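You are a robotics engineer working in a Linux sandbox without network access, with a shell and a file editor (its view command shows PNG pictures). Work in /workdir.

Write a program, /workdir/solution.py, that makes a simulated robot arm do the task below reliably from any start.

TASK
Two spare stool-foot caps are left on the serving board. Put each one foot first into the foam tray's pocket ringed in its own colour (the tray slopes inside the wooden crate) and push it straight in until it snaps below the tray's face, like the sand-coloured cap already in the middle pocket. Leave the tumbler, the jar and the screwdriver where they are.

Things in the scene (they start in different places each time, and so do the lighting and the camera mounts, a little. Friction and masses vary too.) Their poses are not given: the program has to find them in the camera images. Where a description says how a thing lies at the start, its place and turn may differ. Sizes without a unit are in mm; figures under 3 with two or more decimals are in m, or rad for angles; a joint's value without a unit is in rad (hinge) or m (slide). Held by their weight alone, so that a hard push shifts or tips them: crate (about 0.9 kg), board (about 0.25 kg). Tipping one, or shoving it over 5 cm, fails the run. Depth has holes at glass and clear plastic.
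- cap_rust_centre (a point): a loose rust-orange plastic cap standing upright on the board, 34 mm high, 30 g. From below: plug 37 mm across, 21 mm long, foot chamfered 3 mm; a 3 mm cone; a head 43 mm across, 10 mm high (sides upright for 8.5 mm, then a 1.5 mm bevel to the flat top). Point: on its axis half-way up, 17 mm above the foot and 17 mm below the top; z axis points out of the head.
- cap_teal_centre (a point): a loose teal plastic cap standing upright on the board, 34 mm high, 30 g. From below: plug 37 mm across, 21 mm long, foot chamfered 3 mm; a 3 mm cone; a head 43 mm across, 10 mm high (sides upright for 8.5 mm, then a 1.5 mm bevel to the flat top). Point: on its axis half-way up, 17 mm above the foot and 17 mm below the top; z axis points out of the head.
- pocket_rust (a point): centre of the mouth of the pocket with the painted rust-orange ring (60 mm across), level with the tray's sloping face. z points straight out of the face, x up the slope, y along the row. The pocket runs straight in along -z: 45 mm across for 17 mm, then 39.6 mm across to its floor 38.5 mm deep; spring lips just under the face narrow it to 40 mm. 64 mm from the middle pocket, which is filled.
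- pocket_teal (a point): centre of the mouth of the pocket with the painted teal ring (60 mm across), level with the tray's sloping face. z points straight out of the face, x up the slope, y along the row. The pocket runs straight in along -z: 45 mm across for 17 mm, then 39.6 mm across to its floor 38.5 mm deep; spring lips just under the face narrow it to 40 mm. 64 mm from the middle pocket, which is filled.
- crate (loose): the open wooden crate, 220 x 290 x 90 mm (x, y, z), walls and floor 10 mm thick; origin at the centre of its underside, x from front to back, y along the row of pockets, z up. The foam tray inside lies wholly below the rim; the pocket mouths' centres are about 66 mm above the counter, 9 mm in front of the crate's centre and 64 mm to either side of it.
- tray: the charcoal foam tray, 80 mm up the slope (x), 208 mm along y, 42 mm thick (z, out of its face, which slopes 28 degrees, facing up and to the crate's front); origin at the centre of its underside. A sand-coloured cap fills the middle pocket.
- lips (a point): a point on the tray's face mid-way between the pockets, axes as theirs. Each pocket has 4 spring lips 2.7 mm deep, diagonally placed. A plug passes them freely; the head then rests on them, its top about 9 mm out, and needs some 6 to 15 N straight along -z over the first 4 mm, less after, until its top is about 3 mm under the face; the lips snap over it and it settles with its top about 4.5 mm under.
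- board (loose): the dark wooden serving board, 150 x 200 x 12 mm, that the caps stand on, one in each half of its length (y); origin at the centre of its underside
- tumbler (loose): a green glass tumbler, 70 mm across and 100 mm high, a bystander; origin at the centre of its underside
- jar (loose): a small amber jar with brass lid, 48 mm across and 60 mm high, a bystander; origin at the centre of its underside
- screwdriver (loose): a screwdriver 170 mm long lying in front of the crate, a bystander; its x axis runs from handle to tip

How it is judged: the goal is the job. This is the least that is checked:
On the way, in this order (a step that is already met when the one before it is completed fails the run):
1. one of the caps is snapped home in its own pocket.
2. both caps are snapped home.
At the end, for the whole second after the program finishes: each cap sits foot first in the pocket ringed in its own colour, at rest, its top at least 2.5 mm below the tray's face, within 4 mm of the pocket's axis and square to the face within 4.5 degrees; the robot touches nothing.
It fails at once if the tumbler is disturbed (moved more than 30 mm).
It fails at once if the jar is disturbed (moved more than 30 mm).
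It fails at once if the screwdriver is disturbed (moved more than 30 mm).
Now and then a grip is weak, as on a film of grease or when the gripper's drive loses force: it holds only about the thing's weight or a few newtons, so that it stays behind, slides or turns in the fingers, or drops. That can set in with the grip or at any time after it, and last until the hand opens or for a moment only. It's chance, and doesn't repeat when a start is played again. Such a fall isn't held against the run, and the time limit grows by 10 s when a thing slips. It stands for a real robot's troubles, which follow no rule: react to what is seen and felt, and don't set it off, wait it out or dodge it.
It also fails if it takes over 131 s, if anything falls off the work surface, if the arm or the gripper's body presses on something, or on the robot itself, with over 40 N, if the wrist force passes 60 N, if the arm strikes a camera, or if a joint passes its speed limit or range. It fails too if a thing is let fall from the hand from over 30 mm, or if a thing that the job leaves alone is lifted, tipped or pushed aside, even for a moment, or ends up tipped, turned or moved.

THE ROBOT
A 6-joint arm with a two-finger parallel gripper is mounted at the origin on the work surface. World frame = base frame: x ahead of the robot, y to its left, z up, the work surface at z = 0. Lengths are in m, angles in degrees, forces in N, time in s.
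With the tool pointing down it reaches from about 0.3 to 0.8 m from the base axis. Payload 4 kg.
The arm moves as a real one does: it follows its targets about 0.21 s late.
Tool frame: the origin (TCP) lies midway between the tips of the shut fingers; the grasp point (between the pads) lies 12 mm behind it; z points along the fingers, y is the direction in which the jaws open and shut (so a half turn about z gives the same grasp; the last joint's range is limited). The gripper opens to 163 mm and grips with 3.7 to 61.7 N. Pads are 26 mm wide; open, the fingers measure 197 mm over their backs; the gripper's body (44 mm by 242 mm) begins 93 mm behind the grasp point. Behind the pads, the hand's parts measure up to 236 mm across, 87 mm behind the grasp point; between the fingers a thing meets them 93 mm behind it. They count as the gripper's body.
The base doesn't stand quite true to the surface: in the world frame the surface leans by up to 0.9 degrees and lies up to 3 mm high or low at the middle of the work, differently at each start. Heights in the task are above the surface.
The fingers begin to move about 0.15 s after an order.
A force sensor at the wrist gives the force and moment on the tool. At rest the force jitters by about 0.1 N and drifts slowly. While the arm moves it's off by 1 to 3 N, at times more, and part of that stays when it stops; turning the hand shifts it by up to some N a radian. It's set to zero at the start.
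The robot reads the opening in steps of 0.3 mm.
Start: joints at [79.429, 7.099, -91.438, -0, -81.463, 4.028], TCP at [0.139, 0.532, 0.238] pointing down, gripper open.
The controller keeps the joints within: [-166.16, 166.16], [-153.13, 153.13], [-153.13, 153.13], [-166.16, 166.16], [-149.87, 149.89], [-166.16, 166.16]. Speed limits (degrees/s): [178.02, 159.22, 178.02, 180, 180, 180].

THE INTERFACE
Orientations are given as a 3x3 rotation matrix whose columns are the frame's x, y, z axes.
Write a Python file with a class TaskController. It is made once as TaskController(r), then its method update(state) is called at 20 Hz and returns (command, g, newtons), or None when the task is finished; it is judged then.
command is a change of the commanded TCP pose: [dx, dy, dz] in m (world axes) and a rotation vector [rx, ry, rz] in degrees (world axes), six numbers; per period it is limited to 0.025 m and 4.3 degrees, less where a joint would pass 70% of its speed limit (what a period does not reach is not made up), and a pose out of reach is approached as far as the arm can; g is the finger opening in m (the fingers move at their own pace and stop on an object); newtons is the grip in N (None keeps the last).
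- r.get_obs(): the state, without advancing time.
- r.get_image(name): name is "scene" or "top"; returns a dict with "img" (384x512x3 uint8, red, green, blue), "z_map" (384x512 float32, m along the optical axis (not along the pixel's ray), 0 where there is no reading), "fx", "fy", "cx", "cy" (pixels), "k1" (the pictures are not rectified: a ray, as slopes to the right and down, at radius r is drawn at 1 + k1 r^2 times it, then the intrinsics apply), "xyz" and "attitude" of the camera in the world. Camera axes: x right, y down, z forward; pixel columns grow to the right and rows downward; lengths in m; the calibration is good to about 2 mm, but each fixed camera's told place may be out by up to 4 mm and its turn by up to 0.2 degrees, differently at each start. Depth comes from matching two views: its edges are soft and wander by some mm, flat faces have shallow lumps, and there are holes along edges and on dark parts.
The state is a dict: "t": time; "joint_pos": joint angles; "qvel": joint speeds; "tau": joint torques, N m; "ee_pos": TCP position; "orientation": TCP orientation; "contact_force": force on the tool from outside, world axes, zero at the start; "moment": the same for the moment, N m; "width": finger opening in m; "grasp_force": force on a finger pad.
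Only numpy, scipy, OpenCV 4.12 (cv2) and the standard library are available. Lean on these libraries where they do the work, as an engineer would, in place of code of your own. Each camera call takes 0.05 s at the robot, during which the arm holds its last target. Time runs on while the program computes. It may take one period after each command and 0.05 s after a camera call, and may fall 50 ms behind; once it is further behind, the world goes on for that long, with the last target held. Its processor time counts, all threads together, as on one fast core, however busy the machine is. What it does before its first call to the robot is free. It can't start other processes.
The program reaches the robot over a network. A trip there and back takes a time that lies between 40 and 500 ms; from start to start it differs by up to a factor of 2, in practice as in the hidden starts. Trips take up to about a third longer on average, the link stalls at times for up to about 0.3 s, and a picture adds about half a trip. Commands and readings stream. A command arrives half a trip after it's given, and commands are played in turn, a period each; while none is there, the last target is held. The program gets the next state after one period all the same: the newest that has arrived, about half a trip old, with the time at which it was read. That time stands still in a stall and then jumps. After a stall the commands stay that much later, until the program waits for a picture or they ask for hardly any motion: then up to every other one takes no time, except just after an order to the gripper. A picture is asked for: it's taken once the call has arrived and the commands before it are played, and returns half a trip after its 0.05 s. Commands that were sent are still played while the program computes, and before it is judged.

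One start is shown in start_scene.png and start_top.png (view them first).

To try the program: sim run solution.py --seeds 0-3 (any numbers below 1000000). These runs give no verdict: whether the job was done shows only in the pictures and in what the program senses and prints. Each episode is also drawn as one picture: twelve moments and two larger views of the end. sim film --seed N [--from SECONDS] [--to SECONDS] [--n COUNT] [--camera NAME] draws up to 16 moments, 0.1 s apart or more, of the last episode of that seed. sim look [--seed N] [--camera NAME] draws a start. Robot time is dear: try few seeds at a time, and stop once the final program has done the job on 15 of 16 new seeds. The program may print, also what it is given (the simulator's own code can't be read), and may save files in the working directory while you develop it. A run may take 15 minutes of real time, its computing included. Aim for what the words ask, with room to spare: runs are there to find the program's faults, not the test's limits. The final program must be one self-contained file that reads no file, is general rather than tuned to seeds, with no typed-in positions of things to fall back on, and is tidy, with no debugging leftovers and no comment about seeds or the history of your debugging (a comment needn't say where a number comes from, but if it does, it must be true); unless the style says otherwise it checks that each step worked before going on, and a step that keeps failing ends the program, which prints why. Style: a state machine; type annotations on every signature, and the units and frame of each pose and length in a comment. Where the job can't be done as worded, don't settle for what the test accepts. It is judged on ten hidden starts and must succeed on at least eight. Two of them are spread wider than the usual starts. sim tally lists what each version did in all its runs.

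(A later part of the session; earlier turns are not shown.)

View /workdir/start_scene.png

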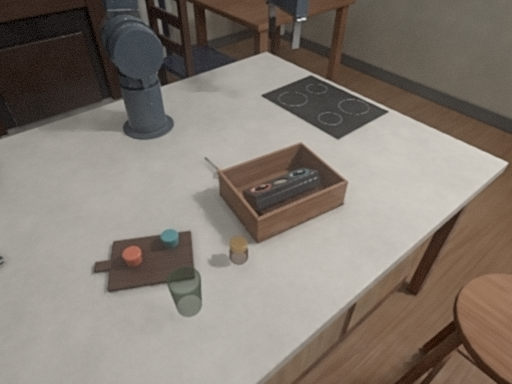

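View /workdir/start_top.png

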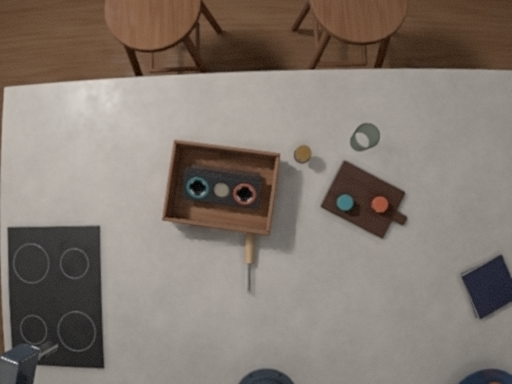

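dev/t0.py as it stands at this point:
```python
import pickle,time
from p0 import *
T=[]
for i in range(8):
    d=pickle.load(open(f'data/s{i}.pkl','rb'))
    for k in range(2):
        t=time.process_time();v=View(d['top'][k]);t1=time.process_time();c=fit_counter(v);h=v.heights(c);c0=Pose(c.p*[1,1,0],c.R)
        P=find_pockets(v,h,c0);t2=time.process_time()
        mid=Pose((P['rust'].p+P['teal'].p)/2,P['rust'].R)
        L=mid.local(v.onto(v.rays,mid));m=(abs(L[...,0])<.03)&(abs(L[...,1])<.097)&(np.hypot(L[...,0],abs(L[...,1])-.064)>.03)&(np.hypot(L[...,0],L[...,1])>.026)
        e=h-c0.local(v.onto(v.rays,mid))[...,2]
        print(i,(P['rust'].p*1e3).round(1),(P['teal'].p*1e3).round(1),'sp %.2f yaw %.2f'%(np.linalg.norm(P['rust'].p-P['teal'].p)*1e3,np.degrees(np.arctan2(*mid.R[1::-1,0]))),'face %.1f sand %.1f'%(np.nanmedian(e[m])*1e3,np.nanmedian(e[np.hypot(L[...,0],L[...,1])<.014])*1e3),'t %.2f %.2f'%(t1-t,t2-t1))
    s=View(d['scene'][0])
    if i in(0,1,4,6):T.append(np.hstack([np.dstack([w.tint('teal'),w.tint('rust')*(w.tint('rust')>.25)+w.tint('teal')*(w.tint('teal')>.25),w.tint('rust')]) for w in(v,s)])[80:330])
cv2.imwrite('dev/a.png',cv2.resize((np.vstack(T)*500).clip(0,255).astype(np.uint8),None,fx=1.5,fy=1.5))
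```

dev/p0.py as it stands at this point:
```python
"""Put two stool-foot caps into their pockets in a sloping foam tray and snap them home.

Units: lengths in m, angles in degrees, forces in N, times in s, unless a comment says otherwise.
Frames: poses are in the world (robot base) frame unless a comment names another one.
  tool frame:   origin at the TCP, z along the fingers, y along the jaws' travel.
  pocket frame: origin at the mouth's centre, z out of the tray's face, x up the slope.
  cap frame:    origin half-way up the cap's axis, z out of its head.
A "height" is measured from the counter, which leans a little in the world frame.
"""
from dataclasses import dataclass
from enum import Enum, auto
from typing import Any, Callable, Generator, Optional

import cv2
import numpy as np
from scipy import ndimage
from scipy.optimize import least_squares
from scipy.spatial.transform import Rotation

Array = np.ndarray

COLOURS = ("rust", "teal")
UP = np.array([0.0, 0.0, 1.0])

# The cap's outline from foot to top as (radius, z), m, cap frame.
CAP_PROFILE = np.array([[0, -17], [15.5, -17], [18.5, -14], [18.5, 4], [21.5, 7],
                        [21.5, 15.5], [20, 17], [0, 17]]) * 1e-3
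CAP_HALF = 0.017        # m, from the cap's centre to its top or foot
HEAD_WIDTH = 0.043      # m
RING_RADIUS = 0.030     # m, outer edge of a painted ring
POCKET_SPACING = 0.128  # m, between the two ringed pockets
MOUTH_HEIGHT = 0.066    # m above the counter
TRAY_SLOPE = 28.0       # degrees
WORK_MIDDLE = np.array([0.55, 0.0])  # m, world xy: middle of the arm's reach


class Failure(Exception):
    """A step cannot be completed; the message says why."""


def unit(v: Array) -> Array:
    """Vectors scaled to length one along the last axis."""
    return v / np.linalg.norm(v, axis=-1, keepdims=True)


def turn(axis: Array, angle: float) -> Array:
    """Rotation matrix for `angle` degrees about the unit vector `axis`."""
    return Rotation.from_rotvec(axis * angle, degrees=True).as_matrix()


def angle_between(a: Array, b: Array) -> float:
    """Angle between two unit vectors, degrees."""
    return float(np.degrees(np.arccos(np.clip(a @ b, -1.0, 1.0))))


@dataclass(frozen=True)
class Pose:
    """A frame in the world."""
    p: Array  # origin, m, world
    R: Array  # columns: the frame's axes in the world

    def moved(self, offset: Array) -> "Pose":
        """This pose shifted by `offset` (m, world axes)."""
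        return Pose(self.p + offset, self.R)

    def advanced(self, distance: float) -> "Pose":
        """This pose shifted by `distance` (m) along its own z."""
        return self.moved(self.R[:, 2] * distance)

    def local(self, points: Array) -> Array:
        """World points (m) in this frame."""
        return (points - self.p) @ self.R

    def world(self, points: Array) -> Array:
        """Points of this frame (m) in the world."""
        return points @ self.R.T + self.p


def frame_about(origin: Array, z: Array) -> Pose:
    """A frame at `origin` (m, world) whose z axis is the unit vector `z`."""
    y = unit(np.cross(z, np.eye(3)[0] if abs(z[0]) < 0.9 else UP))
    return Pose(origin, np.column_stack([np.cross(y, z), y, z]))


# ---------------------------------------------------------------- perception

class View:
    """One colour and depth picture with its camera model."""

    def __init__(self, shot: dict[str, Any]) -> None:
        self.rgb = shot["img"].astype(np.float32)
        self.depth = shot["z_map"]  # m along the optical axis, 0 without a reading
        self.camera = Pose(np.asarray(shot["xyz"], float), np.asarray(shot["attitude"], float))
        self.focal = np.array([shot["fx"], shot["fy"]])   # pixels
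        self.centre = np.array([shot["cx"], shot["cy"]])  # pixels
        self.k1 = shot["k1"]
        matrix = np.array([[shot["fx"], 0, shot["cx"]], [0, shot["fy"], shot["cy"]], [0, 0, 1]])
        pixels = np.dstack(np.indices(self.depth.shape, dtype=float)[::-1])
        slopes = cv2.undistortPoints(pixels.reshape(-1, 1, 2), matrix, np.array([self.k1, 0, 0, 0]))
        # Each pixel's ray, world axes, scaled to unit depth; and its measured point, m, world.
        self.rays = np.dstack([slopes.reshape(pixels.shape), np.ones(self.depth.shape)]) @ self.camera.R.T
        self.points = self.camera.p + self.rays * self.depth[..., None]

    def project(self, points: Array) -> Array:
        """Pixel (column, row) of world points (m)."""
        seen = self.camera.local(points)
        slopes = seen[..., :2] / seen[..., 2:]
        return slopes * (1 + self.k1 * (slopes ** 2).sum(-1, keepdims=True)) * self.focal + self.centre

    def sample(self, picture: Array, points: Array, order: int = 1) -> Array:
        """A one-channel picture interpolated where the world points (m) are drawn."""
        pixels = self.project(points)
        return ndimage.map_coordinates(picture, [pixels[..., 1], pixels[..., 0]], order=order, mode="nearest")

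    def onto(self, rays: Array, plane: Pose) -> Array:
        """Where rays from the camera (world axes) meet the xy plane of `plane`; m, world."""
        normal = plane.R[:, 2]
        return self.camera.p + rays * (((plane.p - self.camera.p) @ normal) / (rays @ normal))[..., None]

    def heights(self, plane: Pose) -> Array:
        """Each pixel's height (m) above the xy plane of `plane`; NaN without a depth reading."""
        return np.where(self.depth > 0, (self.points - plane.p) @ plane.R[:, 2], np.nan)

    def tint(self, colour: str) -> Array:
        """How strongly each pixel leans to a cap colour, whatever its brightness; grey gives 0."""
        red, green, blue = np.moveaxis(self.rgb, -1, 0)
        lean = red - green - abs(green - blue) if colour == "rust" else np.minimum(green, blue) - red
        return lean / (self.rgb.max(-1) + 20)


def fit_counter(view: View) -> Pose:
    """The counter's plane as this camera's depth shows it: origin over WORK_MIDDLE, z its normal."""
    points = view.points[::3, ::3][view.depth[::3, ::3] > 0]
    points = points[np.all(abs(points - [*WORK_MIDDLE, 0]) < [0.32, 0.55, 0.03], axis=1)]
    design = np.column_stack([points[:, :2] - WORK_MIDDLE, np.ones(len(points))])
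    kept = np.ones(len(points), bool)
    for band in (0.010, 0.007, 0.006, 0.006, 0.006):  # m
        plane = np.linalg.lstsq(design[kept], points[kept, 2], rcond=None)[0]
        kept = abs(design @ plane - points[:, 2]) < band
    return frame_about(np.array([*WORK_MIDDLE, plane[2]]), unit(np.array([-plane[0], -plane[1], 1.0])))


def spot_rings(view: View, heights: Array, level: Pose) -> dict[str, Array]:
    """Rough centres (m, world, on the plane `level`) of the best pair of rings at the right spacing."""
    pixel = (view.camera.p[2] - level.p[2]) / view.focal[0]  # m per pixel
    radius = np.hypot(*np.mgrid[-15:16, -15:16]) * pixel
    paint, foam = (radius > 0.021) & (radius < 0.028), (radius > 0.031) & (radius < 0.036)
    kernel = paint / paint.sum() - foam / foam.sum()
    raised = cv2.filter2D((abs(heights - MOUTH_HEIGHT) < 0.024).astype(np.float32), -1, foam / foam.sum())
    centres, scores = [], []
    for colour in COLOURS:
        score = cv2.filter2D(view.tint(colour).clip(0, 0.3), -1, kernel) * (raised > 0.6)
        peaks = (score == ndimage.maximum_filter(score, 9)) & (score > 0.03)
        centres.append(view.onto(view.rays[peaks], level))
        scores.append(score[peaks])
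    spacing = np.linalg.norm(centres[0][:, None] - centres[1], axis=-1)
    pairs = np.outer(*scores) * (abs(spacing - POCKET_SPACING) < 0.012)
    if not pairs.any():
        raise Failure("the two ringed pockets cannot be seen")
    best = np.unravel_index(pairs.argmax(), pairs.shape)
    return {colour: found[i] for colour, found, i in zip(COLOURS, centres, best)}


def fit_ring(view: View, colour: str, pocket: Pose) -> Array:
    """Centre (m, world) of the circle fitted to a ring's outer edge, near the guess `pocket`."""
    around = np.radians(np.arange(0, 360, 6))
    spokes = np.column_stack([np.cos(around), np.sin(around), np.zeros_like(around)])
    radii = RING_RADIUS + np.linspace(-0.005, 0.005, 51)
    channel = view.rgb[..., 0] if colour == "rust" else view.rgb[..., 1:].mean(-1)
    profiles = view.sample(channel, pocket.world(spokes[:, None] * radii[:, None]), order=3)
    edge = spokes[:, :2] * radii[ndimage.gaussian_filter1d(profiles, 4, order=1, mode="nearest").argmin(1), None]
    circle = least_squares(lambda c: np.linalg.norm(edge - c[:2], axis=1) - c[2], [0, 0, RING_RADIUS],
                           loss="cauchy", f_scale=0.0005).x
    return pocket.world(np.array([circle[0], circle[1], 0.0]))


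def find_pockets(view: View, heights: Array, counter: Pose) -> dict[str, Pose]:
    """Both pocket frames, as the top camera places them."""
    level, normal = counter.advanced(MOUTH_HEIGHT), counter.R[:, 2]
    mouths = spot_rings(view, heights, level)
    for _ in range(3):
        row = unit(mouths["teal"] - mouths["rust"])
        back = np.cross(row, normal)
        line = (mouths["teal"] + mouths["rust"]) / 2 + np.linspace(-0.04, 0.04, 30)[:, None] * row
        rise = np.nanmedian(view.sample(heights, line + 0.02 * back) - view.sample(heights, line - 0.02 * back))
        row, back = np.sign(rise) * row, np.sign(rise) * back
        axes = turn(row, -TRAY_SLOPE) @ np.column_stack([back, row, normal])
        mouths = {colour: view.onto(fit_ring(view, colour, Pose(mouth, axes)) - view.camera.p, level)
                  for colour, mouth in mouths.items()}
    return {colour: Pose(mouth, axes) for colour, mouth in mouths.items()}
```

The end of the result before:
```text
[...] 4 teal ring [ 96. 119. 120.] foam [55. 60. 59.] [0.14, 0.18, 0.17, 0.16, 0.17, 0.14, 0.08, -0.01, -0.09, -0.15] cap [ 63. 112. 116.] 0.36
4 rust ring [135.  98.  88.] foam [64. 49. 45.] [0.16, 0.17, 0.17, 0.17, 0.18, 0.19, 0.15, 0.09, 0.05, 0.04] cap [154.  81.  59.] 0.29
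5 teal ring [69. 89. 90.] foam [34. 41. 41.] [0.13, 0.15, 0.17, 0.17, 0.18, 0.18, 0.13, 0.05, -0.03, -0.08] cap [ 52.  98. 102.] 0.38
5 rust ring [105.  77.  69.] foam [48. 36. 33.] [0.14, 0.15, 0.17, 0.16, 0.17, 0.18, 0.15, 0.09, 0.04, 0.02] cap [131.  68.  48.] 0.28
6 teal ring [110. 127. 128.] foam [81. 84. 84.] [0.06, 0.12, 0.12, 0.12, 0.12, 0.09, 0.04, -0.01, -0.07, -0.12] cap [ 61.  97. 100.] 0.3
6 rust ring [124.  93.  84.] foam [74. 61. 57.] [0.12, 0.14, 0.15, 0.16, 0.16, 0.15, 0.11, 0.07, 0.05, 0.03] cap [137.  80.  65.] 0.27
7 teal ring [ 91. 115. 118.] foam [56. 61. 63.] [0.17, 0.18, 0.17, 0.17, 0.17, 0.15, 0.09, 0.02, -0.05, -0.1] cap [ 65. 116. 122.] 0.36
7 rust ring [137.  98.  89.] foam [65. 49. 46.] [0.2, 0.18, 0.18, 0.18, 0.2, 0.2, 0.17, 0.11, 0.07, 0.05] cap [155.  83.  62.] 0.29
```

```bash
cd /workdir; python3 - <<'E'
s=open('dev/p0.py').read()
s=s.replace('''        self.depth = shot["z_map"]''','''        self.ycc = cv2.cvtColor(self.rgb, cv2.COLOR_RGB2YCrCb)  # brightness is sharp, colour blurred
        self.depth = shot["z_map"]''')
a=s.index('    kernel = paint'); b=s.index('        centres.append')
s=s[:a]+'''    paint, foam = paint / paint.sum(), foam / foam.sum()
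    contrast = cv2.filter2D(np.log(view.ycc[..., 0] + 10), -1, paint - foam)
    raised = cv2.filter2D((abs(heights - MOUTH_HEIGHT) < 0.024).astype(np.float32), -1, foam) > 0.55
    centres, scores = [], []
    for colour in COLOURS:
        score = contrast * raised * (cv2.filter2D(view.tint(colour), -1, paint) > 0.05)
        peaks = (score == ndimage.maximum_filter(score, 9)) & (score > 0.08)
'''+s[b:]
s=s.replace('''    channel = view.rgb[..., 0] if colour == "rust" else view.rgb[..., 1:].mean(-1)
''','').replace('view.sample(channel,','view.sample(view.ycc[..., 0],')
open('dev/p0.py','w').write(s)
E
OMP_NUM_THREADS=1 python3 dev/t0.py
cat dev/p0.py > dev/e1.py; cat >> dev/e1.py <<'E'
import pickle
class TaskController:
    def __init__(s,r): s.r=r; s.g=s.run(); s.w=0.07; s.N=10; s.im=[]; s.log=[]; s.tag=''; s.lean=np.eye(3)
    def update(s,st):
        s.st=st
        c=next(s.g,None)
        s.log.append((s.tag,st,s.cmd.p))
        if c is None: pickle.dump((s.im,s.log),open('data/e1_%d.pkl'%(s.im[0][2]['xyz'][0]*1e5),'wb'))
        return None if c is None else (c,s.w,s.N)
    def to(s,q):
        P=Pose(q[:3].copy(),s.lean@Rotation.from_euler('ZY',[q[3],-q[4]],degrees=True).as_matrix()@np.diag([1.,-1,-1]))
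        c=np.r_[P.p-s.cmd.p,Rotation.from_matrix(P.R@s.cmd.R.T).as_rotvec(degrees=True)];s.cmd=P;s.q=q;return c
    def move(s,q,v=.25,settle=True):
        q0=s.q;d=q-q0;L=np.linalg.norm(d[:3]);T=max(L/v,(6*L/1.0)**.5,abs(d[3])/50,abs(d[4])/22,.2)
        for u in np.linspace(0,1,int(T*20)+2)[1:]: yield s.to(q0+d*u*u*(3-2*u))
        for i in range(50*settle):
            if np.linalg.norm(s.st['ee_pos']-q[:3])<.0008 and abs(s.st['qvel']).max()<.8:break
            yield np.zeros(6)
    def wait(s,T):
        for i in range(int(T*20)): yield np.zeros(6)
    def shot(s,tag):
        s.im.append((tag,s.st,s.r.get_image('top'),s.r.get_image('scene')));return View(s.im[-1][2]),View(s.im[-1][3])
    def squeeze(s,N):
        s.N=N
        for w in np.arange(s.w,.036,-.002):
            s.w=w;yield np.zeros(6)
        s.w=0
        yield from s.wait(.8);print(s.st['t'],'sq',s.st['width'],s.st['grasp_force'])
    def run(s):
        s.cmd=Pose(s.st['ee_pos'],s.st['orientation']);s.q=np.r_[s.cmd.p,75.4,0]
        v,sc=s.shot('start');c=fit_counter(v);c2=fit_counter(sc);h=v.heights(c)
        c0=frame_about(np.r_[WORK_MIDDLE,.15*(c.p[2]+c2.p[2])],unit(c.R[:,2]+c2.R[:,2]));s.lean=c0.R
        P=find_pockets(v,h,c0);print(c0.p,P)
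        for col in COLOURS:
            m=(v.tint(col)>.2)&(abs(h-.044)<.012)&(v.points[...,0]>.2);l,n=ndimage.label(m);k=np.bincount(l.ravel())[1:].argmax()+1
            top=v.onto(v.rays[l==k].mean(0),c0.advanced(.046));print(col,top)
            s.tag='pick'+col;s.w=.07
            yield from s.move(np.r_[top+UP*.11,45,0],settle=False)
            yield from s.move(np.r_[top-UP*.022,45,0])
            yield from s.squeeze(6)
            s.w=.07;yield from s.wait(.5)
            yield from s.move(np.r_[top-UP*.011,-45,0])
            yield from s.squeeze(25)
            s.tag='carry'+col
            yield from s.move(np.r_[top+UP*.1,-45,0],settle=False)
            p=P[col];n=p.R[:,2];y=c0.R.T@p.R[:,1];yaw=np.degrees(np.arctan2(-y[0],y[1]));mid=(P['rust'].p+P['teal'].p)/2
            yield from s.move(np.r_[mid+n*.09,yaw,28],settle=False)
            yield from s.move(np.r_[mid+n*.04,yaw,28])
            s.shot('mid'+col)
            yield from s.move(np.r_[p.p+n*.04,yaw,28])
            s.shot('own'+col)
            s.tag='ins'+col
            def creep(z0,z1,lead,fmax):
                f0=s.st['contact_force'];z=z0
                for i in range(300):
                    zm=(s.st['ee_pos']-p.p)@n;f=s.st['contact_force']-f0
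                    if np.linalg.norm(f)>fmax or zm<z1+.0005:break
                    z=min(z,max(z-.0006,zm-lead,z1));yield s.to(np.r_[p.p+n*z,yaw,28])
                    if i%3==0:print(s.tag,'%.2f %.1f'%(s.st['t'],z*1e3),(p.local(s.st['ee_pos'])*1e3).round(1),(f@p.R).round(1))
                return zm
            zm=yield from creep(.04,.005,.004,10)
            if zm>.012: print('blocked');return
            s.w=.058;yield from s.wait(.6)
            yield from s.move(np.r_[p.p+n*.028,yaw,28]);s.shot('rel'+col);s.w=0;yield from s.wait(1.2)
            s.tag='press'+col
            yield from s.move(np.r_[p.p+n*.018,yaw,28])
            yield from creep(.018,-.01,.0018,20)
            yield from s.move(np.r_[p.p+n*.1,yaw,28],settle=False);s.tag='park'
            yield from s.move(np.r_[.31,0,.2,0,0]);s.shot('park'+col)
E
sim run dev/e1.py --seeds 1
```

```text
0 [587.5 189.3  67.9] [630.3 310.3  69.1] sp 128.32 yaw -19.77 face -2.0 sand -5.2 t 0.04 0.09
0 [587.8 189.2  67.8] [630.4 310.4  69. ] sp 128.44 yaw -19.63 face -1.9 sand -6.3 t 0.03 0.09
1 [627.2 148.8  65.4] [587.4 269.9  66.4] sp 127.51 yaw 17.96 face -0.4 sand -7.0 t 0.04 0.09
1 [627.  148.6  65.5] [587.5 269.6  66.5] sp 127.28 yaw 17.85 face -0.6 sand -7.1 t 0.02 0.09
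2 [608.  172.6  68.2] [616.2 300.6  69.7] sp 128.25 yaw -4.04 face -0.6 sand -5.4 t 0.03 0.09
2 [607.8 172.5  68.2] [616.2 300.2  69.6] sp 128.01 yaw -4.08 face -0.4 sand -6.3 t 0.02 0.09
3 [641.6 134.8  67.7] [634.  262.4  67.9] sp 127.77 yaw 3.38 face -0.5 sand -5.0 t 0.02 0.09
3 [641.4 134.8  67.7] [633.8 262.1  68. ] sp 127.58 yaw 3.37 face -0.5 sand -5.7 t 0.02 0.09
4 [601.5 158.1  65. ] [638.9 280.3  64.3] sp 127.78 yaw -16.87 face 0.0 sand -4.7 t 0.02 0.09
4 [601.5 158.1  65. ] [639.  280.3  64.3] sp 127.79 yaw -16.90 face -0.4 sand -6.0 t 0.02 0.09
5 [562.3  56.6  66.8] [581.9 182.6  68.5] sp 127.57 yaw -9.20 face -0.2 sand -4.7 t 0.02 0.09
5 [562.5  56.2  66.8] [581.9 182.6  68.5] sp 127.87 yaw -9.18 face -0.6 sand -5.5 t 0.02 0.09
6 [541.6 189.1  66.1] [552.4 316.6  65.9] sp 128.00 yaw -4.81 face -0.1 sand -3.3 t 0.02 0.09
6 [541.6 188.9  66.1] [552.6 316.8  66. ] sp 128.37 yaw -4.87 face -0.1 sand -3.9 t 0.02 0.09
7 [473.2 226.4  68.1] [497.1 351.8  69.9] sp 127.65 yaw -11.21 face 0.0 sand -5.8 t 0.02 0.09
7 [473.2 226.4  68.1] [497.3 352.1  69.8] sp 128.07 yaw -11.25 face 0.8 sand -5.9 t 0.02 0.09
seed 1: ran (112.69 s, 0.2 s of it while the program computed)
  peaks (forces smoothed over 0.04 s; joint_speed as a share of its limit): {'wrist_N': 17.55, 'joint_speed': 0.4}
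  printed:
    [ 5.50000000e-01  0.00000000e+00 -3.84649181e-04] {'rust': Pose(p=array([0.62725377, 0.14882888, 0.06498314]), R=array([[ 0.84513171, -0.31191815, -0.43411918],
           [ 0.2741952 ,  0.95008491, -0.14884776],
           [ 0.4588784 ,  0.00676257,  0.88847334]])), 'teal': Pose(p=array([0.58744528, 0.27003801, 0.06584609]), R=array([[ 0.84513171, -0.31191815, -0.43411918],
           [ 0.2741952 ,  0.95008491, -0.14884776],
           [ 0.4588784 ,  0.00676257,  0.88847334]]))}
    rust [ 0.47380381 -0.20724574  0.04608626]
    8.65 sq 0.042496 5.999399354914203
    13.7167 sq 0.041832 24.99969775971607
    insrust 23.13 39.4 [ 0.1  0.1 40.2] [0. 0. 0.]
    insrust 23.28 37.6 [ 0.1  0.1 40.2] [ 0.2 -0.   0.1]
    insrust 23.46 36.2 [ 0.1  0.1 40.2] [0.1 0.  0.2]
    insrust 23.60 36.2 [ 0.1  0.1 40.2] [0.3 0.1 0.2]
    insrust 23.75 36.2 [ 0.1  0.1 40.1] [0.1 0.2 0.1]
    insrust 23.89 35.7 [-0.3  0.  39.3] [ 0.2 -0.3  0.3]
    insrust 24.04 34.3 [-0.6 -0.  37.5] [ 0.4  0.6 -0.1]
    insrust 24.19 32.7 [-0.5  0.  36.5] [-0.3  0.2  0.1]
    insrust 24.34 32.4 [-0.1 -0.  36.5] [ 0.1 -0.2  0.4]
    insrust 24.49 32.4 [ 0.2 -0.  36.5] [-0.2  0.   0.2]
    insrust 24.63 32.1 [ 0.3 -0.1 35.9] [-0.3  0.1  0.2]
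    insrust 24.81 31.0 [ 0.2 -0.1 34.3] [ 0.1  0.2 -0.4]
    insrust 24.94 29.5 [-0.  -0.2 33.1] [ 0.  -0.3  0.1]
    insrust 25.10 28.7 [ 0.  -0.2 32.7] [ 0.  -0.2  0.1]
    insrust 25.25 28.7 [ 0.3 -0.2 32.8] [ 0.2 -0.2  0.1]
    insrust 25.40 28.6 [ 0.3 -0.2 32.4] [ 0.1 -0.1  0.2]
    insrust 25.56 27.7 [ 0.2 -0.2 31. ] [ 0.  -0.2  0.1]
    insrust 25.69 26.1 [ 0.  -0.3 29.7] [-0.  -0.1  0. ]
    insrust 25.84 25.2 [-0.  -0.3 29.1] [ 0.1 -0.1 -0.1]
    insrust 26.00 25.1 [ 0.2 -0.3 29.1] [0.4 0.1 0.1]
    insrust 26.14 25.0 [ 0.3 -0.3 28.9] [ 0.3 -0.2  0. ]
    insrust 26.30 24.2 [ 0.2 -0.4 27.8] [ 0.3 -0.3 -0.3]
    insrust 26.46 23.0 [ 0.1 -0.3 26.3] [-0.1 -0.   0. ]
    insrust 26.61 21.7 [-0.  -0.4 25.5] [-0.4 -0.3 -0.1]
    insrust 26.74 21.4 [ 0.1 -0.4 25.4] [-0.1 -0.2  0.1]
    insrust 26.86 21.3 [ 0.3 -0.3 25.3] [ 0.  -0.3  0.3]
    insrust 27.06 20.7 [ 0.3  0.  24.2] [ 0.1 -0.1  0.1]
    insrust 27.20 19.6 [ 0.1  0.  23. ] [-0.1 -0.5  0.4]
    insrust 27.36 18.3 [ 0.2  0.  22.1] [-0.4 -0.3  1.9]
    insrust 27.50 17.9 [ 0.4 -0.  21.9] [-0.7 -0.1  4. ]
    insrust 27.64 17.8 [ 0.5 -0.  21.7] [-0.3 -0.2  4.8]
    insrust 27.77 17.4 [ 0.9  0.  21.3] [ 0.3 -0.2  7.3]
    insrust 27.96 16.3 [ 1.  -0.1 19.8] [ 1.1 -2.7  4. ]
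    insrust 28.09 15.0 [ 0.8 -0.1 18.8] [ 2.2 -2.5  3.8]
    insrust 28.25 14.4 [ 0.3 -0.1 18.3] [ 2.3 -1.8  1.5]
    insrust 28.40 14.1 [ 0.2 -0.1 18. ] [ 2.2 -2.1  1.5]
    insrust 28.55 13.7 [-0.2  0.1 17.4] [ 2.3 -2.2  1.2]
    insrust 28.70 12.8 [ 0.   0.2 16.4] [ 1.1 -2.5  1.7]
    insrust 28.85 11.5 [-0.2  0.1 15.2] [ 1.6 -1.6  0.3]
    insrust 29.00 10.7 [-0.1  0.1 14.6] [ 1.1 -1.1  0.1]
    insrust 29.16 10.4 [-0.   0.1 14.3] [ 1.  -1.   0.2]
    insrust 29.29 10.0 [ 0.1  0.1 13.8] [ 0.6 -0.6  0. ]
    insrust 29.45 9.3 [ 0.1  0.1 12.8] [ 0.6 -0.3  0.3]
    insrust 29.59 8.2 [ 0.   0.  11.7] [ 0.7 -0.6  0.1]
    insrust 29.73 7.2 [ 0.  0. 11.] [ 0.6 -0.5  0.1]
    insrust 29.91 6.8 [ 0.2  0.2 10.7] [ 0.7 -0.7  0.4]
    insrust 30.06 6.4 [ 0.2  0.2 10.2] [ 0.4 -0.5  0.1]
    insrust 30.21 5.7 [0.2 0.1 9.3] [ 0.1 -0.3  0.7]
    insrust 30.35 5.0 [0.2 0.1 8.3] [ 0.4 -0.3  0.5]
    insrust 30.50 5.0 [0.1 0.1 7.5] [ 0.8 -0.3 -0. ]
    insrust 30.66 5.0 [0.2 0.1 7. ] [ 0.7 -0.   0.3]
    insrust 30.81 5.0 [0.2 0.1 6.6] [0.2 0.1 0.1]
    insrust 30.91 5.0 [0.2 0.1 6.1] [ 0.5 -0.2  0.1]
    pressrust 37.61 17.4 [-0.2 -0.4 18.3] [0. 0. 0.]
    pressrust 37.76 16.5 [ 0.  -0.5 18.4] [-0.2 -0.2  0. ]
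    pressrust 37.91 16.5 [ 0.2 -0.5 18.4] [-0.3 -0.3  0. ]
    pressrust 38.06 16.5 [ 0.3 -0.5 18.4] [-0.2 -0.2 -0.2]
    pressrust 38.20 16.5 [ 0.4 -0.3 18.4] [-0.1  0.1 -0.1]
    pressrust 38.33 16.1 [ 0.4 -0.3 17.7] [-0.  -0.4 -0.1]
    pressrust 38.51 15.1 [-0.  -0.3 16.8] [-0.1 -0.3 -0.2]
    pressrust 38.65 15.0 [ 0.1 -0.3 16.8] [-0.  -0.5 -0.2]
    pressrust 38.81 15.0 [ 0.1 -0.3 16.8] [ 0.1 -0.5  0.1]
    pressrust 38.92 15.0 [ 0.2 -0.3 16.8] [ 0.  -0.6  0. ]
    pressrust 39.09 14.7 [ 0.3 -0.3 16.4] [-0.2 -0.3 -0.1]
    pressrust 39.26 14.0 [ 0.1 -0.3 15.4] [ 0.2 -0.1  0. ]
    pressrust 39.41 13.4 [ 0.1 -0.3 15.2] [-0.1 -0.1 -0. ]
    pressrust 39.54 13.4 [ 0.1 -0.3 15.2] [-0.2 -0.2  0.1]
    pressrust 39.70 13.4 [ 0.2  0.  15.2] [ 0.1 -0.2  0. ]
    pressrust 39.85 13.3 [ 0.3  0.1 15. ] [-0.   0.1  0.1]
    pressrust 40.00 13.2 [ 0.2  0.  14.2] [-0.4 -0.1  0. ]
    pressrust 40.15 12.0 [ 0.1  0.  13.7] [-0.4 -0.3  0.2]
    pressrust 40.31 11.9 [ 0.2  0.  13.7] [-0.  -0.1  0.2]
    pressrust 40.44 11.9 [ 0.2  0.1 13.7] [-0.3 -0.3  0.3]
    pressrust 40.59 11.9 [ 0.3  0.1 13.6] [-0.4 -0.   0. ]
    pressrust 40.73 11.5 [ 0.3  0.1 13.2] [-0.3 -0.2  0.1]
    pressrust 40.90 10.7 [ 0.1  0.  12.3] [-0.1 -0.   0.1]
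    pressrust 41.06 10.3 [ 0.1  0.  12.1] [ 0.1 -0.2  0.1]
    pressrust 41.19 10.3 [ 0.2  0.  12.1] [ 0.1 -0.2  0.1]
    pressrust 41.35 10.3 [ 0.3  0.  12.1] [ 0.2 -0.2  0. ]
    pressrust 41.50 10.2 [ 0.3  0.  11.7] [-0.1 -0.   0.3]
    pressrust 41.62 9.5 [ 0.2  0.  11. ] [-0.1 -0.2  0.4]
    pressrust 41.77 8.9 [ 0.1  0.2 10.6] [-0.1 -0.2  1.3]
    pressrust 41.92 8.8 [ 0.2  0.2 10.6] [-0.5 -0.4  1.3]
    pressrust 42.09 8.8 [ 0.2  0.2 10.6] [-0.4 -0.3  1.1]
    pressrust 42.25 8.6 [ 0.2  0.2 10.3] [-0.2 -0.5  1.7]
    pressrust 42.40 8.1 [0.4 0.1 9.7] [-0.  -0.4  2.9]
    pressrust 42.55 7.6 [0.4 0.1 9.3] [-0.1  0.4  4.8]
    pressrust 42.71 7.4 [0.4 0.1 9.2] [-0.3  0.4  4.5]
    pressrust 42.84 7.4 [0.4 0.1 9.1] [-0.4  0.2  4.5]
    pressrust 42.99 7.2 [0.3 0.1 8.9] [-0.4 -0.1  5.3]
    pressrust 43.14 6.8 [0.4 0.1 8.5] [-0.4  0.1  6.1]
    pressrust 43.30 6.2 [0.2 0.1 7.9] [0.1 0.1 3.1]
    pressrust 43.45 5.8 [0.1 0.1 7.6] [ 0.4 -0.3  2. ]
    pressrust 43.60 5.8 [0.1 0.1 7.5] [ 0.4 -0.2  1.5]
    pressrust 43.73 5.7 [0.1 0.1 7.4] [ 0.3 -0.3  1.9]
    pressrust 43.91 5.3 [0.1 0.1 6.9] [ 0.3 -0.4  1.5]
    pressrust 44.06 4.8 [0.1 0.1 6.4] [ 0.1 -0.4  1.9]
    pressrust 44.20 4.4 [0.1 0.  6.1] [ 0.2 -0.3  1.5]
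    pressrust 44.34 4.2 [0.1 0.  6. ] [ 0.1 -0.3  0.9]
    pressrust 44.49 4.1 [0.1 0.  5.9] [-0.3 -0.3  1.3]
    pressrust 44.64 3.9 [0.2 0.  5.6] [-0.3 -0.4  1.4]
    pressrust 44.80 3.4 [0.2 0.  5. ] [-0.4 -0.5  1.3]
    pressrust 44.93 3.0 [0.2 0.  4.7] [-0.1 -0.6  1.4]
    pressrust 45.06 2.7 [0.2 0.  4.5] [-0.  -0.5  1.7]
    pressrust 45.23 2.6 [0.2 0.  4.4] [-0.  -0.4  1.3]
    pressrust 45.38 2.4 [0.2 0.  4.1] [-0.  -0.5  1.6]
    pressrust 45.54 2.0 [ 0.2 -0.   3.6] [ 0.  -0.5  1.5]
    pressrust 45.71 1.5 [ 0.2 -0.   3.2] [-0.  -0.4  1.1]
    pressrust 45.86 1.2 [ 0.1 -0.   3. ] [ 0.  -0.6  1. ]
    pressrust 46.01 1.1 [ 0.2 -0.1  2.9] [-0.1 -0.6  1.4]
    pressrust 46.15 1.0 [ 0.2 -0.1  2.7] [-0.4 -0.2  1.4]
    pressrust 46.30 0.6 [ 0.2 -0.   2.2] [-0.4 -0.5  1.9]
    pressrust 46.43 0.1 [0.2 0.1 1.8] [-0.3 -0.5  1.5]
    pressrust 46.60 -0.2 [0.2 0.1 1.5] [-0.2 -0.7  1.4]
    pressrust 46.76 -0.4 [0.2 0.1 1.4] [-0.  -0.5  1.4]
    pressrust 46.91 -0.6 [0.2 0.1 1.2] [-0.1 -0.5  1.3]
    pressrust 47.06 -0.9 [0.2 0.1 0.8] [-0.1 -0.5  1.9]
    pressrust 47.20 -1.3 [0.2 0.1 0.4] [-0.1 -0.5  1.4]
    pressrust 47.33 -1.7 [0.2 0.1 0.1] [-0.1 -0.5  1.1]
    pressrust 47.48 -1.9 [ 0.1  0.1 -0.2] [-0.  -0.7  0.8]
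    pressrust 47.64 -2.1 [ 0.1  0.1 -0.4] [-0.3 -0.7  0.5]
    pressrust 47.81 -2.4 [ 0.1  0.1 -0.7] [-0.2 -0.6  0.7]
    pressrust 47.96 -2.8 [ 0.2  0.  -1.1] [-0.1 -0.5  0.7]
    pressrust 48.11 -3.1 [ 0.2  0.  -1.4] [ 0.3 -1.   1.1]
    pressrust 48.26 -3.4 [ 0.2  0.  -1.6] [ 0.4 -0.9  1. ]
    pressrust 48.38 -3.5 [ 0.2  0.  -1.8] [ 0.1 -1.   1.5]
    pressrust 48.56 -3.8 [ 0.3 -0.  -2.1] [-0.  -1.4  2.4]
    pressrust 48.71 -4.1 [ 0.4 -0.  -2.5] [ 0.  -1.5  2.6]
    pressrust 48.81 -4.5 [ 0.3  0.  -2.7] [ 0.3 -2.   2.9]
    pressrust 48.99 -4.8 [ 0.2 -0.  -3.1] [ 0.2 -1.9  3.4]
    pressrust 49.13 -5.0 [ 0.2 -0.  -3.2] [ 0.2 -2.2  3.7]
    pressrust 49.29 -5.2 [ 0.3 -0.  -3.5] [ 0.4 -2.3  3.8]
    pressrust 49.45 -5.5 [ 0.5 -0.  -3.8] [ 0.4 -2.   5.6]
    pressrust 49.61 -5.7 [ 0.8 -0.1 -4. ] [ 0.5 -1.2  7.2]
    pressrust 49.76 -5.9 [ 1.2  0.  -4.2] [ 0.9 -1.9  8.2]
    pressrust 49.90 -6.0 [ 1.4  0.1 -4.3] [ 1.  -1.6  9. ]
    pressrust 50.06 -6.2 [ 1.6  0.1 -4.5] [ 1.2 -1.1 10.1]
    pressrust 50.20 -6.3 [ 1.9  0.1 -4.6] [ 1.5 -1.  11.2]
    pressrust 50.35 -6.5 [ 2.1  0.1 -4.7] [ 1.6 -0.8 11.8]
    pressrust 50.48 -6.6 [ 2.3  0.1 -4.8] [ 1.8 -0.6 12.7]
    pressrust 50.61 -6.7 [ 2.4  0.1 -4.9] [ 2.1 -0.7 13.2]
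    pressrust 50.80 -6.8 [ 2.6  0.1 -5. ] [ 2.2 -0.8 13.9]
    pressrust 50.96 -6.9 [ 2.7  0.1 -5.1] [ 2.6 -0.6 14.3]
    pressrust 51.06 -6.9 [ 2.8  0.1 -5.2] [ 2.7 -0.5 14.6]
    pressrust 51.26 -7.0 [ 3.   0.1 -5.2] [ 2.9 -0.5 14.9]
    pressrust 51.40 -7.1 [ 3.1  0.1 -5.3] [ 2.8 -0.5 15.3]
    pressrust 51.53 -7.1 [ 3.2  0.1 -5.3] [ 3.  -0.5 15.6]
    pressrust 51.70 -7.2 [ 3.3  0.1 -5.4] [ 2.8 -0.3 15.9]
    pressrust 51.86 -7.2 [ 3.4  0.1 -5.5] [ 3.  -0.3 16. ]
    pressrust 52.00 -7.3 [ 3.4  0.1 -5.5] [ 3.  -0.2 16.5]
    pressrust 52.15 -7.3 [ 3.5  0.1 -5.5] [ 3.1 -0.5 16.5]
    pressrust 52.31 -7.3 [ 3.6  0.1 -5.6] [ 3.1 -0.5 16.7]
    pressrust 52.44 -7.4 [ 3.6  0.1 -5.6] [ 3.1 -0.3 16.8]
    teal [ 0.54003495 -0.13085011  0.04540078]
    62.6333 sq 0.042828 6.000056457269238
    67.6917 sq 0.042164 24.999969952041283
    insteal 76.91 39.4 [ 0.1  0.  40.2] [0. 0. 0.]
    insteal 77.05 37.6 [ 0.1  0.  40.2] [ 0.1  0.1 -0.1]
    insteal 77.18 36.2 [ 0.1  0.  40.2] [-0.  -0.1 -0. ]
    insteal 77.35 36.2 [ 0.1  0.  40.2] [0.1 0.  0.1]
    insteal 77.51 36.2 [ 0.1  0.  40.2] [ 0. -0. -0.]
    insteal 77.63 35.8 [-0.1  0.  39.7] [-0.1 -0.3  0.2]
    insteal 77.80 34.6 [-0.7  0.1 37.8] [-0.8 -0.8 -0.3]
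    insteal 77.96 32.8 [-0.5  0.4 36.6] [-0.1  0.2 -0.7]
    insteal 78.11 32.5 [-0.1  0.5 36.5] [-0.5 -0.1 -0.4]
    insteal 78.24 32.5 [ 0.1  0.6 36.5] [-0.4 -0.2 -0.5]
    insteal 78.39 32.2 [ 0.2  0.7 36. ] [-0.3 -0.1 -0.2]
    insteal 78.55 31.0 [ 0.1  0.9 34.5] [-0.1 -0.3  0.1]
    insteal 78.70 29.5 [-0.1  1.  33.1] [ 0.2 -0.2 -0.2]
    insteal 78.86 28.8 [-0.   0.7 32.8] [-0.1  0.1 -0.4]
    insteal 79.00 28.8 [ 0.2  0.3 32.8] [ 0.  -0.1  0.1]
    insteal 79.11 28.6 [ 0.3  0.2 32.6] [-0.1 -0.  -0.5]
    insteal 79.30 27.7 [ 0.3  0.1 31.2] [-0.   0.  -0.4]
    insteal 79.42 26.4 [ 0.1  0.  30. ] [ 0.1 -0.1 -0.3]
    insteal 79.57 25.4 [-0.   0.  29.2] [-0.1 -0.   0.1]
    insteal 79.75 25.1 [ 0.2  0.1 29.1] [ 0.3 -0.  -0.2]
    insteal 79.91 25.0 [ 0.3  0.1 28.8] [-0.1 -0.1 -0.1]
    insteal 80.05 24.1 [ 0.2  0.1 27.7] [-0.1  0.1  0.1]
    insteal 80.18 22.9 [ 0.1  0.  26.5] [ 0.1 -0.1 -0.3]
    insteal 80.35 21.7 [ 0.   0.  25.6] [-0.1  0.5 -0.3]
    insteal 80.51 21.4 [ 0.2  0.1 25.4] [-0.   0.  -0.2]
    insteal 80.62 21.3 [ 0.3  0.1 25.3] [-0.1  0.1 -0.3]
    insteal 80.79 20.7 [ 0.3  0.1 24.2] [-0.2  0.  -0.1]
    insteal 80.94 19.3 [ 0.1  0.1 23. ] [-0.2  0.1 -0.3]
    insteal 81.07 18.2 [ 0.   0.  22.1] [ 0.   0.2 -0.2]
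    insteal 81.26 17.8 [ 0.1  0.  21.8] [-0.2 -0.1  0. ]
    insteal 81.38 17.7 [ 0.3  0.1 21.7] [-0.4 -0.1  0.1]
    insteal 81.55 17.2 [ 0.3  0.1 20.9] [-0.2  0.1 -0. ]
    insteal 81.69 16.0 [ 0.2  0.1 19.7] [-0.2  0.3 -0.3]
    insteal 81.85 14.9 [ 0.   0.  18.6] [ 0.4  0.3 -0.1]
    insteal 81.99 14.3 [ 0.1  0.  18.2] [-0.2  0.6 -0.1]
    insteal 82.13 14.0 [ 0.2  0.1 18. ] [-0.1  0.3 -0.1]
    insteal 82.31 13.5 [ 0.4  0.1 17.2] [ 0.  -0.   0.4]
    insteal 82.46 12.6 [ 0.5  0.  16. ] [ 0.2 -0.5  0.6]
    insteal 82.60 11.5 [ 0.5 -0.1 15.2] [ 1.1 -1.6  0.9]
    insteal 82.74 10.8 [ 0.4 -0.  14.6] [ 1.5 -1.3  0.4]
    insteal 82.91 10.4 [ 0.3  0.  14.3] [ 1.6 -1.5  0.6]
    insteal 83.05 10.0 [ 0.3  0.1 13.7] [ 1.6 -1.7  0.2]
    insteal 83.21 9.0 [ 0.2  0.2 12.6] [ 1.6 -1.7  0.5]
    insteal 83.36 8.1 [ 0.2  0.  11.6] [ 2.1 -1.6  0.1]
    insteal 83.49 7.2 [ 0.1  0.  11.1] [ 1.2 -1.5 -0.2]
    insteal 83.61 6.8 [ 0.   0.1 10.7] [ 1.2 -1.2 -0.1]
    insteal 83.79 6.4 [ 0.2  0.1 10.2] [ 1.2 -1.3  0. ]
    insteal 83.95 5.6 [0.2 0.1 9.2] [ 0.7 -1.1  0.1]
    insteal 84.06 5.0 [0.1 0.  8.5] [ 1.6 -1.1  0.4]
    insteal 84.23 5.0 [ 0.1 -0.   7.7] [ 1.4 -1.2 -0.2]
    insteal 84.38 5.0 [0.2 0.  7.2] [ 1.  -1.3  0.2]
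    insteal 84.56 5.0 [0.2 0.1 6.5] [ 1.  -1.1  0.1]
    insteal 84.71 5.0 [0.2 0.1 5.7] [ 1.3 -1.2  0.3]
    pressteal 91.08 17.4 [ 0.   0.5 18.4] [0. 0. 0.]
    pressteal 91.22 16.6 [ 0.2  0.2 18.4] [0.1 0.  0.5]
    pressteal 91.35 16.6 [ 0.3  0.1 18.4] [ 0.1 -0.1  0.2]
    pressteal 91.53 16.6 [ 0.3  0.1 18.4] [ 0.1 -0.   0.3]
    pressteal 91.66 16.6 [ 0.3  0.1 18.4] [ 0.  -0.1  0.3]
    pressteal 91.82 16.1 [ 0.3  0.1 17.5] [-0.1 -0.4  0.4]
    pressteal 91.97 15.2 [-0.   0.  16.8] [ 0.3 -0.1  0.2]
    pressteal 92.12 15.0 [ 0.1  0.  16.8] [ 0.1 -0.2  0.1]
    pressteal 92.28 15.0 [ 0.1  0.1 16.8] [ 0.1 -0.1  0.2]
    pressteal 92.42 15.0 [ 0.2  0.1 16.8] [ 0.1 -0.2  0.2]
    pressteal 92.58 14.7 [ 0.4  0.2 16.2] [-0.1 -0.3  0.1]
    pressteal 92.72 13.9 [ 0.1  0.1 15.4] [-0.1 -0.5  0.1]
    pressteal 92.85 13.4 [ 0.1 -0.  15.2] [ 0.2 -0.3 -0. ]
    pressteal 93.01 13.4 [ 0.2 -0.  15.2] [-0.  -0.4  0. ]
    pressteal 93.17 13.4 [ 0.2 -0.  15.2] [ 0.1 -0.4  0.1]
    pressteal 93.33 13.2 [ 0.3  0.1 14.8] [-0.1 -0.3  0.3]
    pressteal 93.47 12.5 [ 0.1  0.1 14. ] [ 0.1 -0.5  0.1]
    pressteal 93.61 12.0 [ 0.   0.2 13.7] [-0.1 -0.7  0.1]
    pressteal 93.77 11.9 [ 0.1  0.2 13.7] [ 0.1 -0.5  0.2]
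    pressteal 93.89 11.9 [ 0.2  0.  13.7] [ 0.  -0.4  0.5]
    pressteal 94.07 11.8 [ 0.3 -0.  13.4] [-0.  -0.8  0.5]
    pressteal 94.19 11.2 [ 0.2 -0.  12.9] [ 0.2 -1.   0.6]
    pressteal 94.37 10.7 [ 0.1  0.  12.2] [-0.  -0.6  0.3]
    pressteal 94.50 10.3 [ 0.1  0.  12.1] [ 0.  -0.7  0.7]
    pressteal 94.67 10.3 [ 0.2  0.1 12.1] [ 0.  -0.5  0.5]
    pressteal 94.81 10.3 [ 0.3  0.1 12. ] [ 0.  -0.7  0.7]
    pressteal 94.97 9.8 [ 0.1  0.1 11.4] [ 0.1 -0.6  0.4]
    pressteal 95.12 9.2 [ 0.1  0.1 10.9] [ 0.4 -0.4  0.7]
    pressteal 95.26 8.8 [ 0.1 -0.  10.6] [ 0.2 -0.3  0.5]
    pressteal 95.38 8.8 [ 0.2 -0.  10.6] [ 0.2 -0.5  0.7]
    pressteal 95.57 8.8 [ 0.3 -0.  10.5] [ 0.2 -0.5  0.8]
    pressteal 95.71 8.4 [ 0.2  0.  10.1] [ 0.2 -0.7  0.4]
    pressteal 95.88 7.9 [0.1 0.1 9.5] [-0.1 -0.7  0.6]
    pressteal 96.01 7.4 [0.1 0.1 9.2] [ 0.1 -0.8  1.1]
    pressteal 96.17 7.3 [0.2 0.1 9.1] [-0.  -1.1  1.2]
    pressteal 96.31 7.2 [0.2 0.  9. ] [-0.4 -0.5  1. ]
    pressteal 96.47 7.0 [0.4 0.  8.7] [-0.2 -0.6  2.2]
    pressteal 96.61 6.6 [0.7 0.1 8.4] [-0.  -0.9  5.9]
    pressteal 96.76 6.4 [1.  0.2 8.1] [ 0.4 -1.   7.8]
    pressteal 96.89 6.2 [1.1 0.2 8. ] [ 0.5 -1.   7.9]
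    pressteal 97.03 6.2 [1.2 0.3 8. ] [ 0.6 -0.9  8.3]
    pressteal 97.22 6.0 [1.5 0.4 7.7] [ 1.  -1.3  8.9]
    pressteal 97.34 5.8 [1.6 0.4 7.5] [ 0.5 -1.   8.9]
    pressteal 97.53 5.4 [1.4 0.4 7.1] [ 0.8 -0.7  8. ]
    pressteal 97.67 5.2 [1.3 0.4 7. ] [ 1.  -0.5  7.4]
    pressteal 97.82 5.1 [1.2 0.4 6.8] [ 0.8 -0.4  6.3]
    pressteal 97.97 4.8 [1.  0.3 6.5] [ 1.  -0.2  5.4]
    pressteal 98.12 4.5 [0.9 0.2 6.2] [ 1.7 -0.   6.6]
    pressteal 98.25 4.2 [0.9 0.2 5.9] [ 1.3 -0.5  5.9]
    pressteal 98.42 3.9 [0.8 0.2 5.6] [2.6 0.  3.5]
    pressteal 98.55 3.7 [0.6 0.2 5.4] [2.9 0.  3.5]
    pressteal 98.72 3.3 [0.2 0.1 5. ] [ 1.9 -0.1  2.6]
    pressteal 98.86 2.9 [-0.3  0.1  4.6] [ 0.9 -0.3  1.7]
    pressteal 99.00 2.6 [-0.4 -0.1  4.3] [ 0.6 -0.1  1.7]
    pressteal 99.17 2.2 [-0.3 -0.1  4. ] [ 0.5 -0.2  1.8]
    pressteal 99.29 2.0 [-0.3 -0.1  3.8] [-0.1 -0.6  1.7]
    pressteal 99.45 1.7 [-0.1 -0.   3.5] [-0.2 -0.8  1.4]
    pressteal 99.62 1.4 [0.  0.1 3.1] [-0.2 -0.9  1.3]
    pressteal 99.77 1.1 [0.1 0.1 2.8] [-0.4 -1.1  1.3]
    pressteal 99.92 0.8 [0.2 0.  2.5] [-0.1 -0.6  1.4]
    pressteal 100.04 0.5 [0.2 0.  2.3] [-0.1 -0.8  1.2]
    pressteal 100.21 0.3 [ 0.2 -0.   2. ] [-0.1 -0.6  1.3]
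    pressteal 100.37 -0.0 [0.2 0.  1.6] [-0.1 -0.7  1.6]
    pressteal 100.53 -0.4 [0.2 0.1 1.3] [-0.  -0.8  1.4]
    pressteal 100.67 -0.7 [0.2 0.1 1. ] [-0.1 -0.6  1.6]
    pressteal 100.78 -0.9 [0.2 0.1 0.8] [-0.  -0.7  1.3]
    pressteal 100.97 -1.2 [0.2 0.  0.5] [-0.3 -0.1  1.8]
    pressteal 101.12 -1.5 [ 0.2 -0.   0.1] [-0.1 -0.3  2. ]
    pressteal 101.25 -1.9 [ 0.2  0.  -0.2] [ 0.1 -0.3  2.2]
    pressteal 101.41 -2.2 [ 0.2  0.1 -0.5] [-0.  -0.6  1.6]
    pressteal 101.58 -2.4 [ 0.1  0.1 -0.7] [ 0.2 -0.8  1.3]
    pressteal 101.72 -2.6 [ 0.2  0.1 -1. ] [-0.1 -0.8  1.5]
    pressteal 101.87 -3.0 [ 0.2  0.1 -1.3] [-0.2 -0.1  1.5]
    pressteal 101.99 -3.4 [ 0.2  0.  -1.6] [-0.1 -0.1  1.5]
    pressteal 102.17 -3.7 [ 0.2 -0.  -2. ] [ 0.  -0.1  1.3]
    pressteal 102.33 -3.9 [ 0.1  0.  -2.2] [ 0.2 -0.5  0.9]
    pressteal 102.46 -4.1 [ 0.1  0.1 -2.4] [ 0.3 -0.5  0.7]
    pressteal 102.62 -4.4 [ 0.5  0.2 -2.6] [0.4 0.4 5.3]
    pressteal 102.75 -4.6 [ 0.6  0.2 -2.8] [-0.2  0.4  4.5]
    pressteal 102.90 -4.9 [ 0.7  0.3 -3.1] [ 0.2 -0.2  6.9]
    pressteal 103.06 -5.1 [ 1.   0.2 -3.3] [0.6 0.5 7.2]
    pressteal 103.21 -5.3 [ 1.1  0.2 -3.5] [0.8 0.2 8.1]
    pressteal 103.37 -5.4 [ 1.3  0.2 -3.7] [1.  0.4 8.7]
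    pressteal 103.52 -5.6 [ 1.5  0.2 -3.8] [ 1.3 -0.2  9.2]
    pressteal 103.66 -5.7 [ 1.6  0.3 -4. ] [ 1.4 -0.6 10.1]
    pressteal 103.81 -5.9 [ 1.8  0.3 -4.1] [ 1.5 -0.9 10.6]
    pressteal 103.97 -6.0 [ 2.   0.3 -4.3] [ 1.7 -0.4 10.9]
    pressteal 104.09 -6.1 [ 2.1  0.3 -4.3] [ 1.8 -0.2 11.3]
    pressteal 104.28 -6.2 [ 2.2  0.3 -4.5] [ 2.  -0.3 11.8]
    pressteal 104.42 -6.3 [ 2.3  0.3 -4.6] [ 2.1 -0.5 12.4]
    pressteal 104.53 -6.4 [ 2.4  0.3 -4.6] [ 2.3 -0.6 12.6]
    pressteal 104.71 -6.5 [ 2.6  0.3 -4.8] [ 2.5 -0.4 13.1]
    pressteal 104.87 -6.6 [ 2.7  0.3 -4.9] [ 2.3 -0.5 13.1]
    pressteal 105.02 -6.7 [ 2.7  0.4 -4.9] [ 2.4 -0.5 13.4]
    pressteal 105.16 -6.8 [ 2.8  0.4 -5. ] [ 2.4 -0.5 13.8]
    pressteal 105.32 -6.8 [ 2.9  0.4 -5.1] [ 2.5 -0.4 13.7]
    pressteal 105.43 -6.9 [ 2.9  0.4 -5.1] [ 2.6 -0.4 14.1]
    pressteal 105.62 -7.0 [ 3.   0.5 -5.2] [ 2.7 -0.5 14.3]
    pressteal 105.77 -7.1 [ 3.   0.5 -5.3] [ 2.7 -0.4 14.6]
    pressteal 105.92 -7.1 [ 3.1  0.5 -5.3] [ 2.9 -0.4 14.7]
seed 1 drawn, picture: /workdir/pics/film_10_1.png
1 run
```

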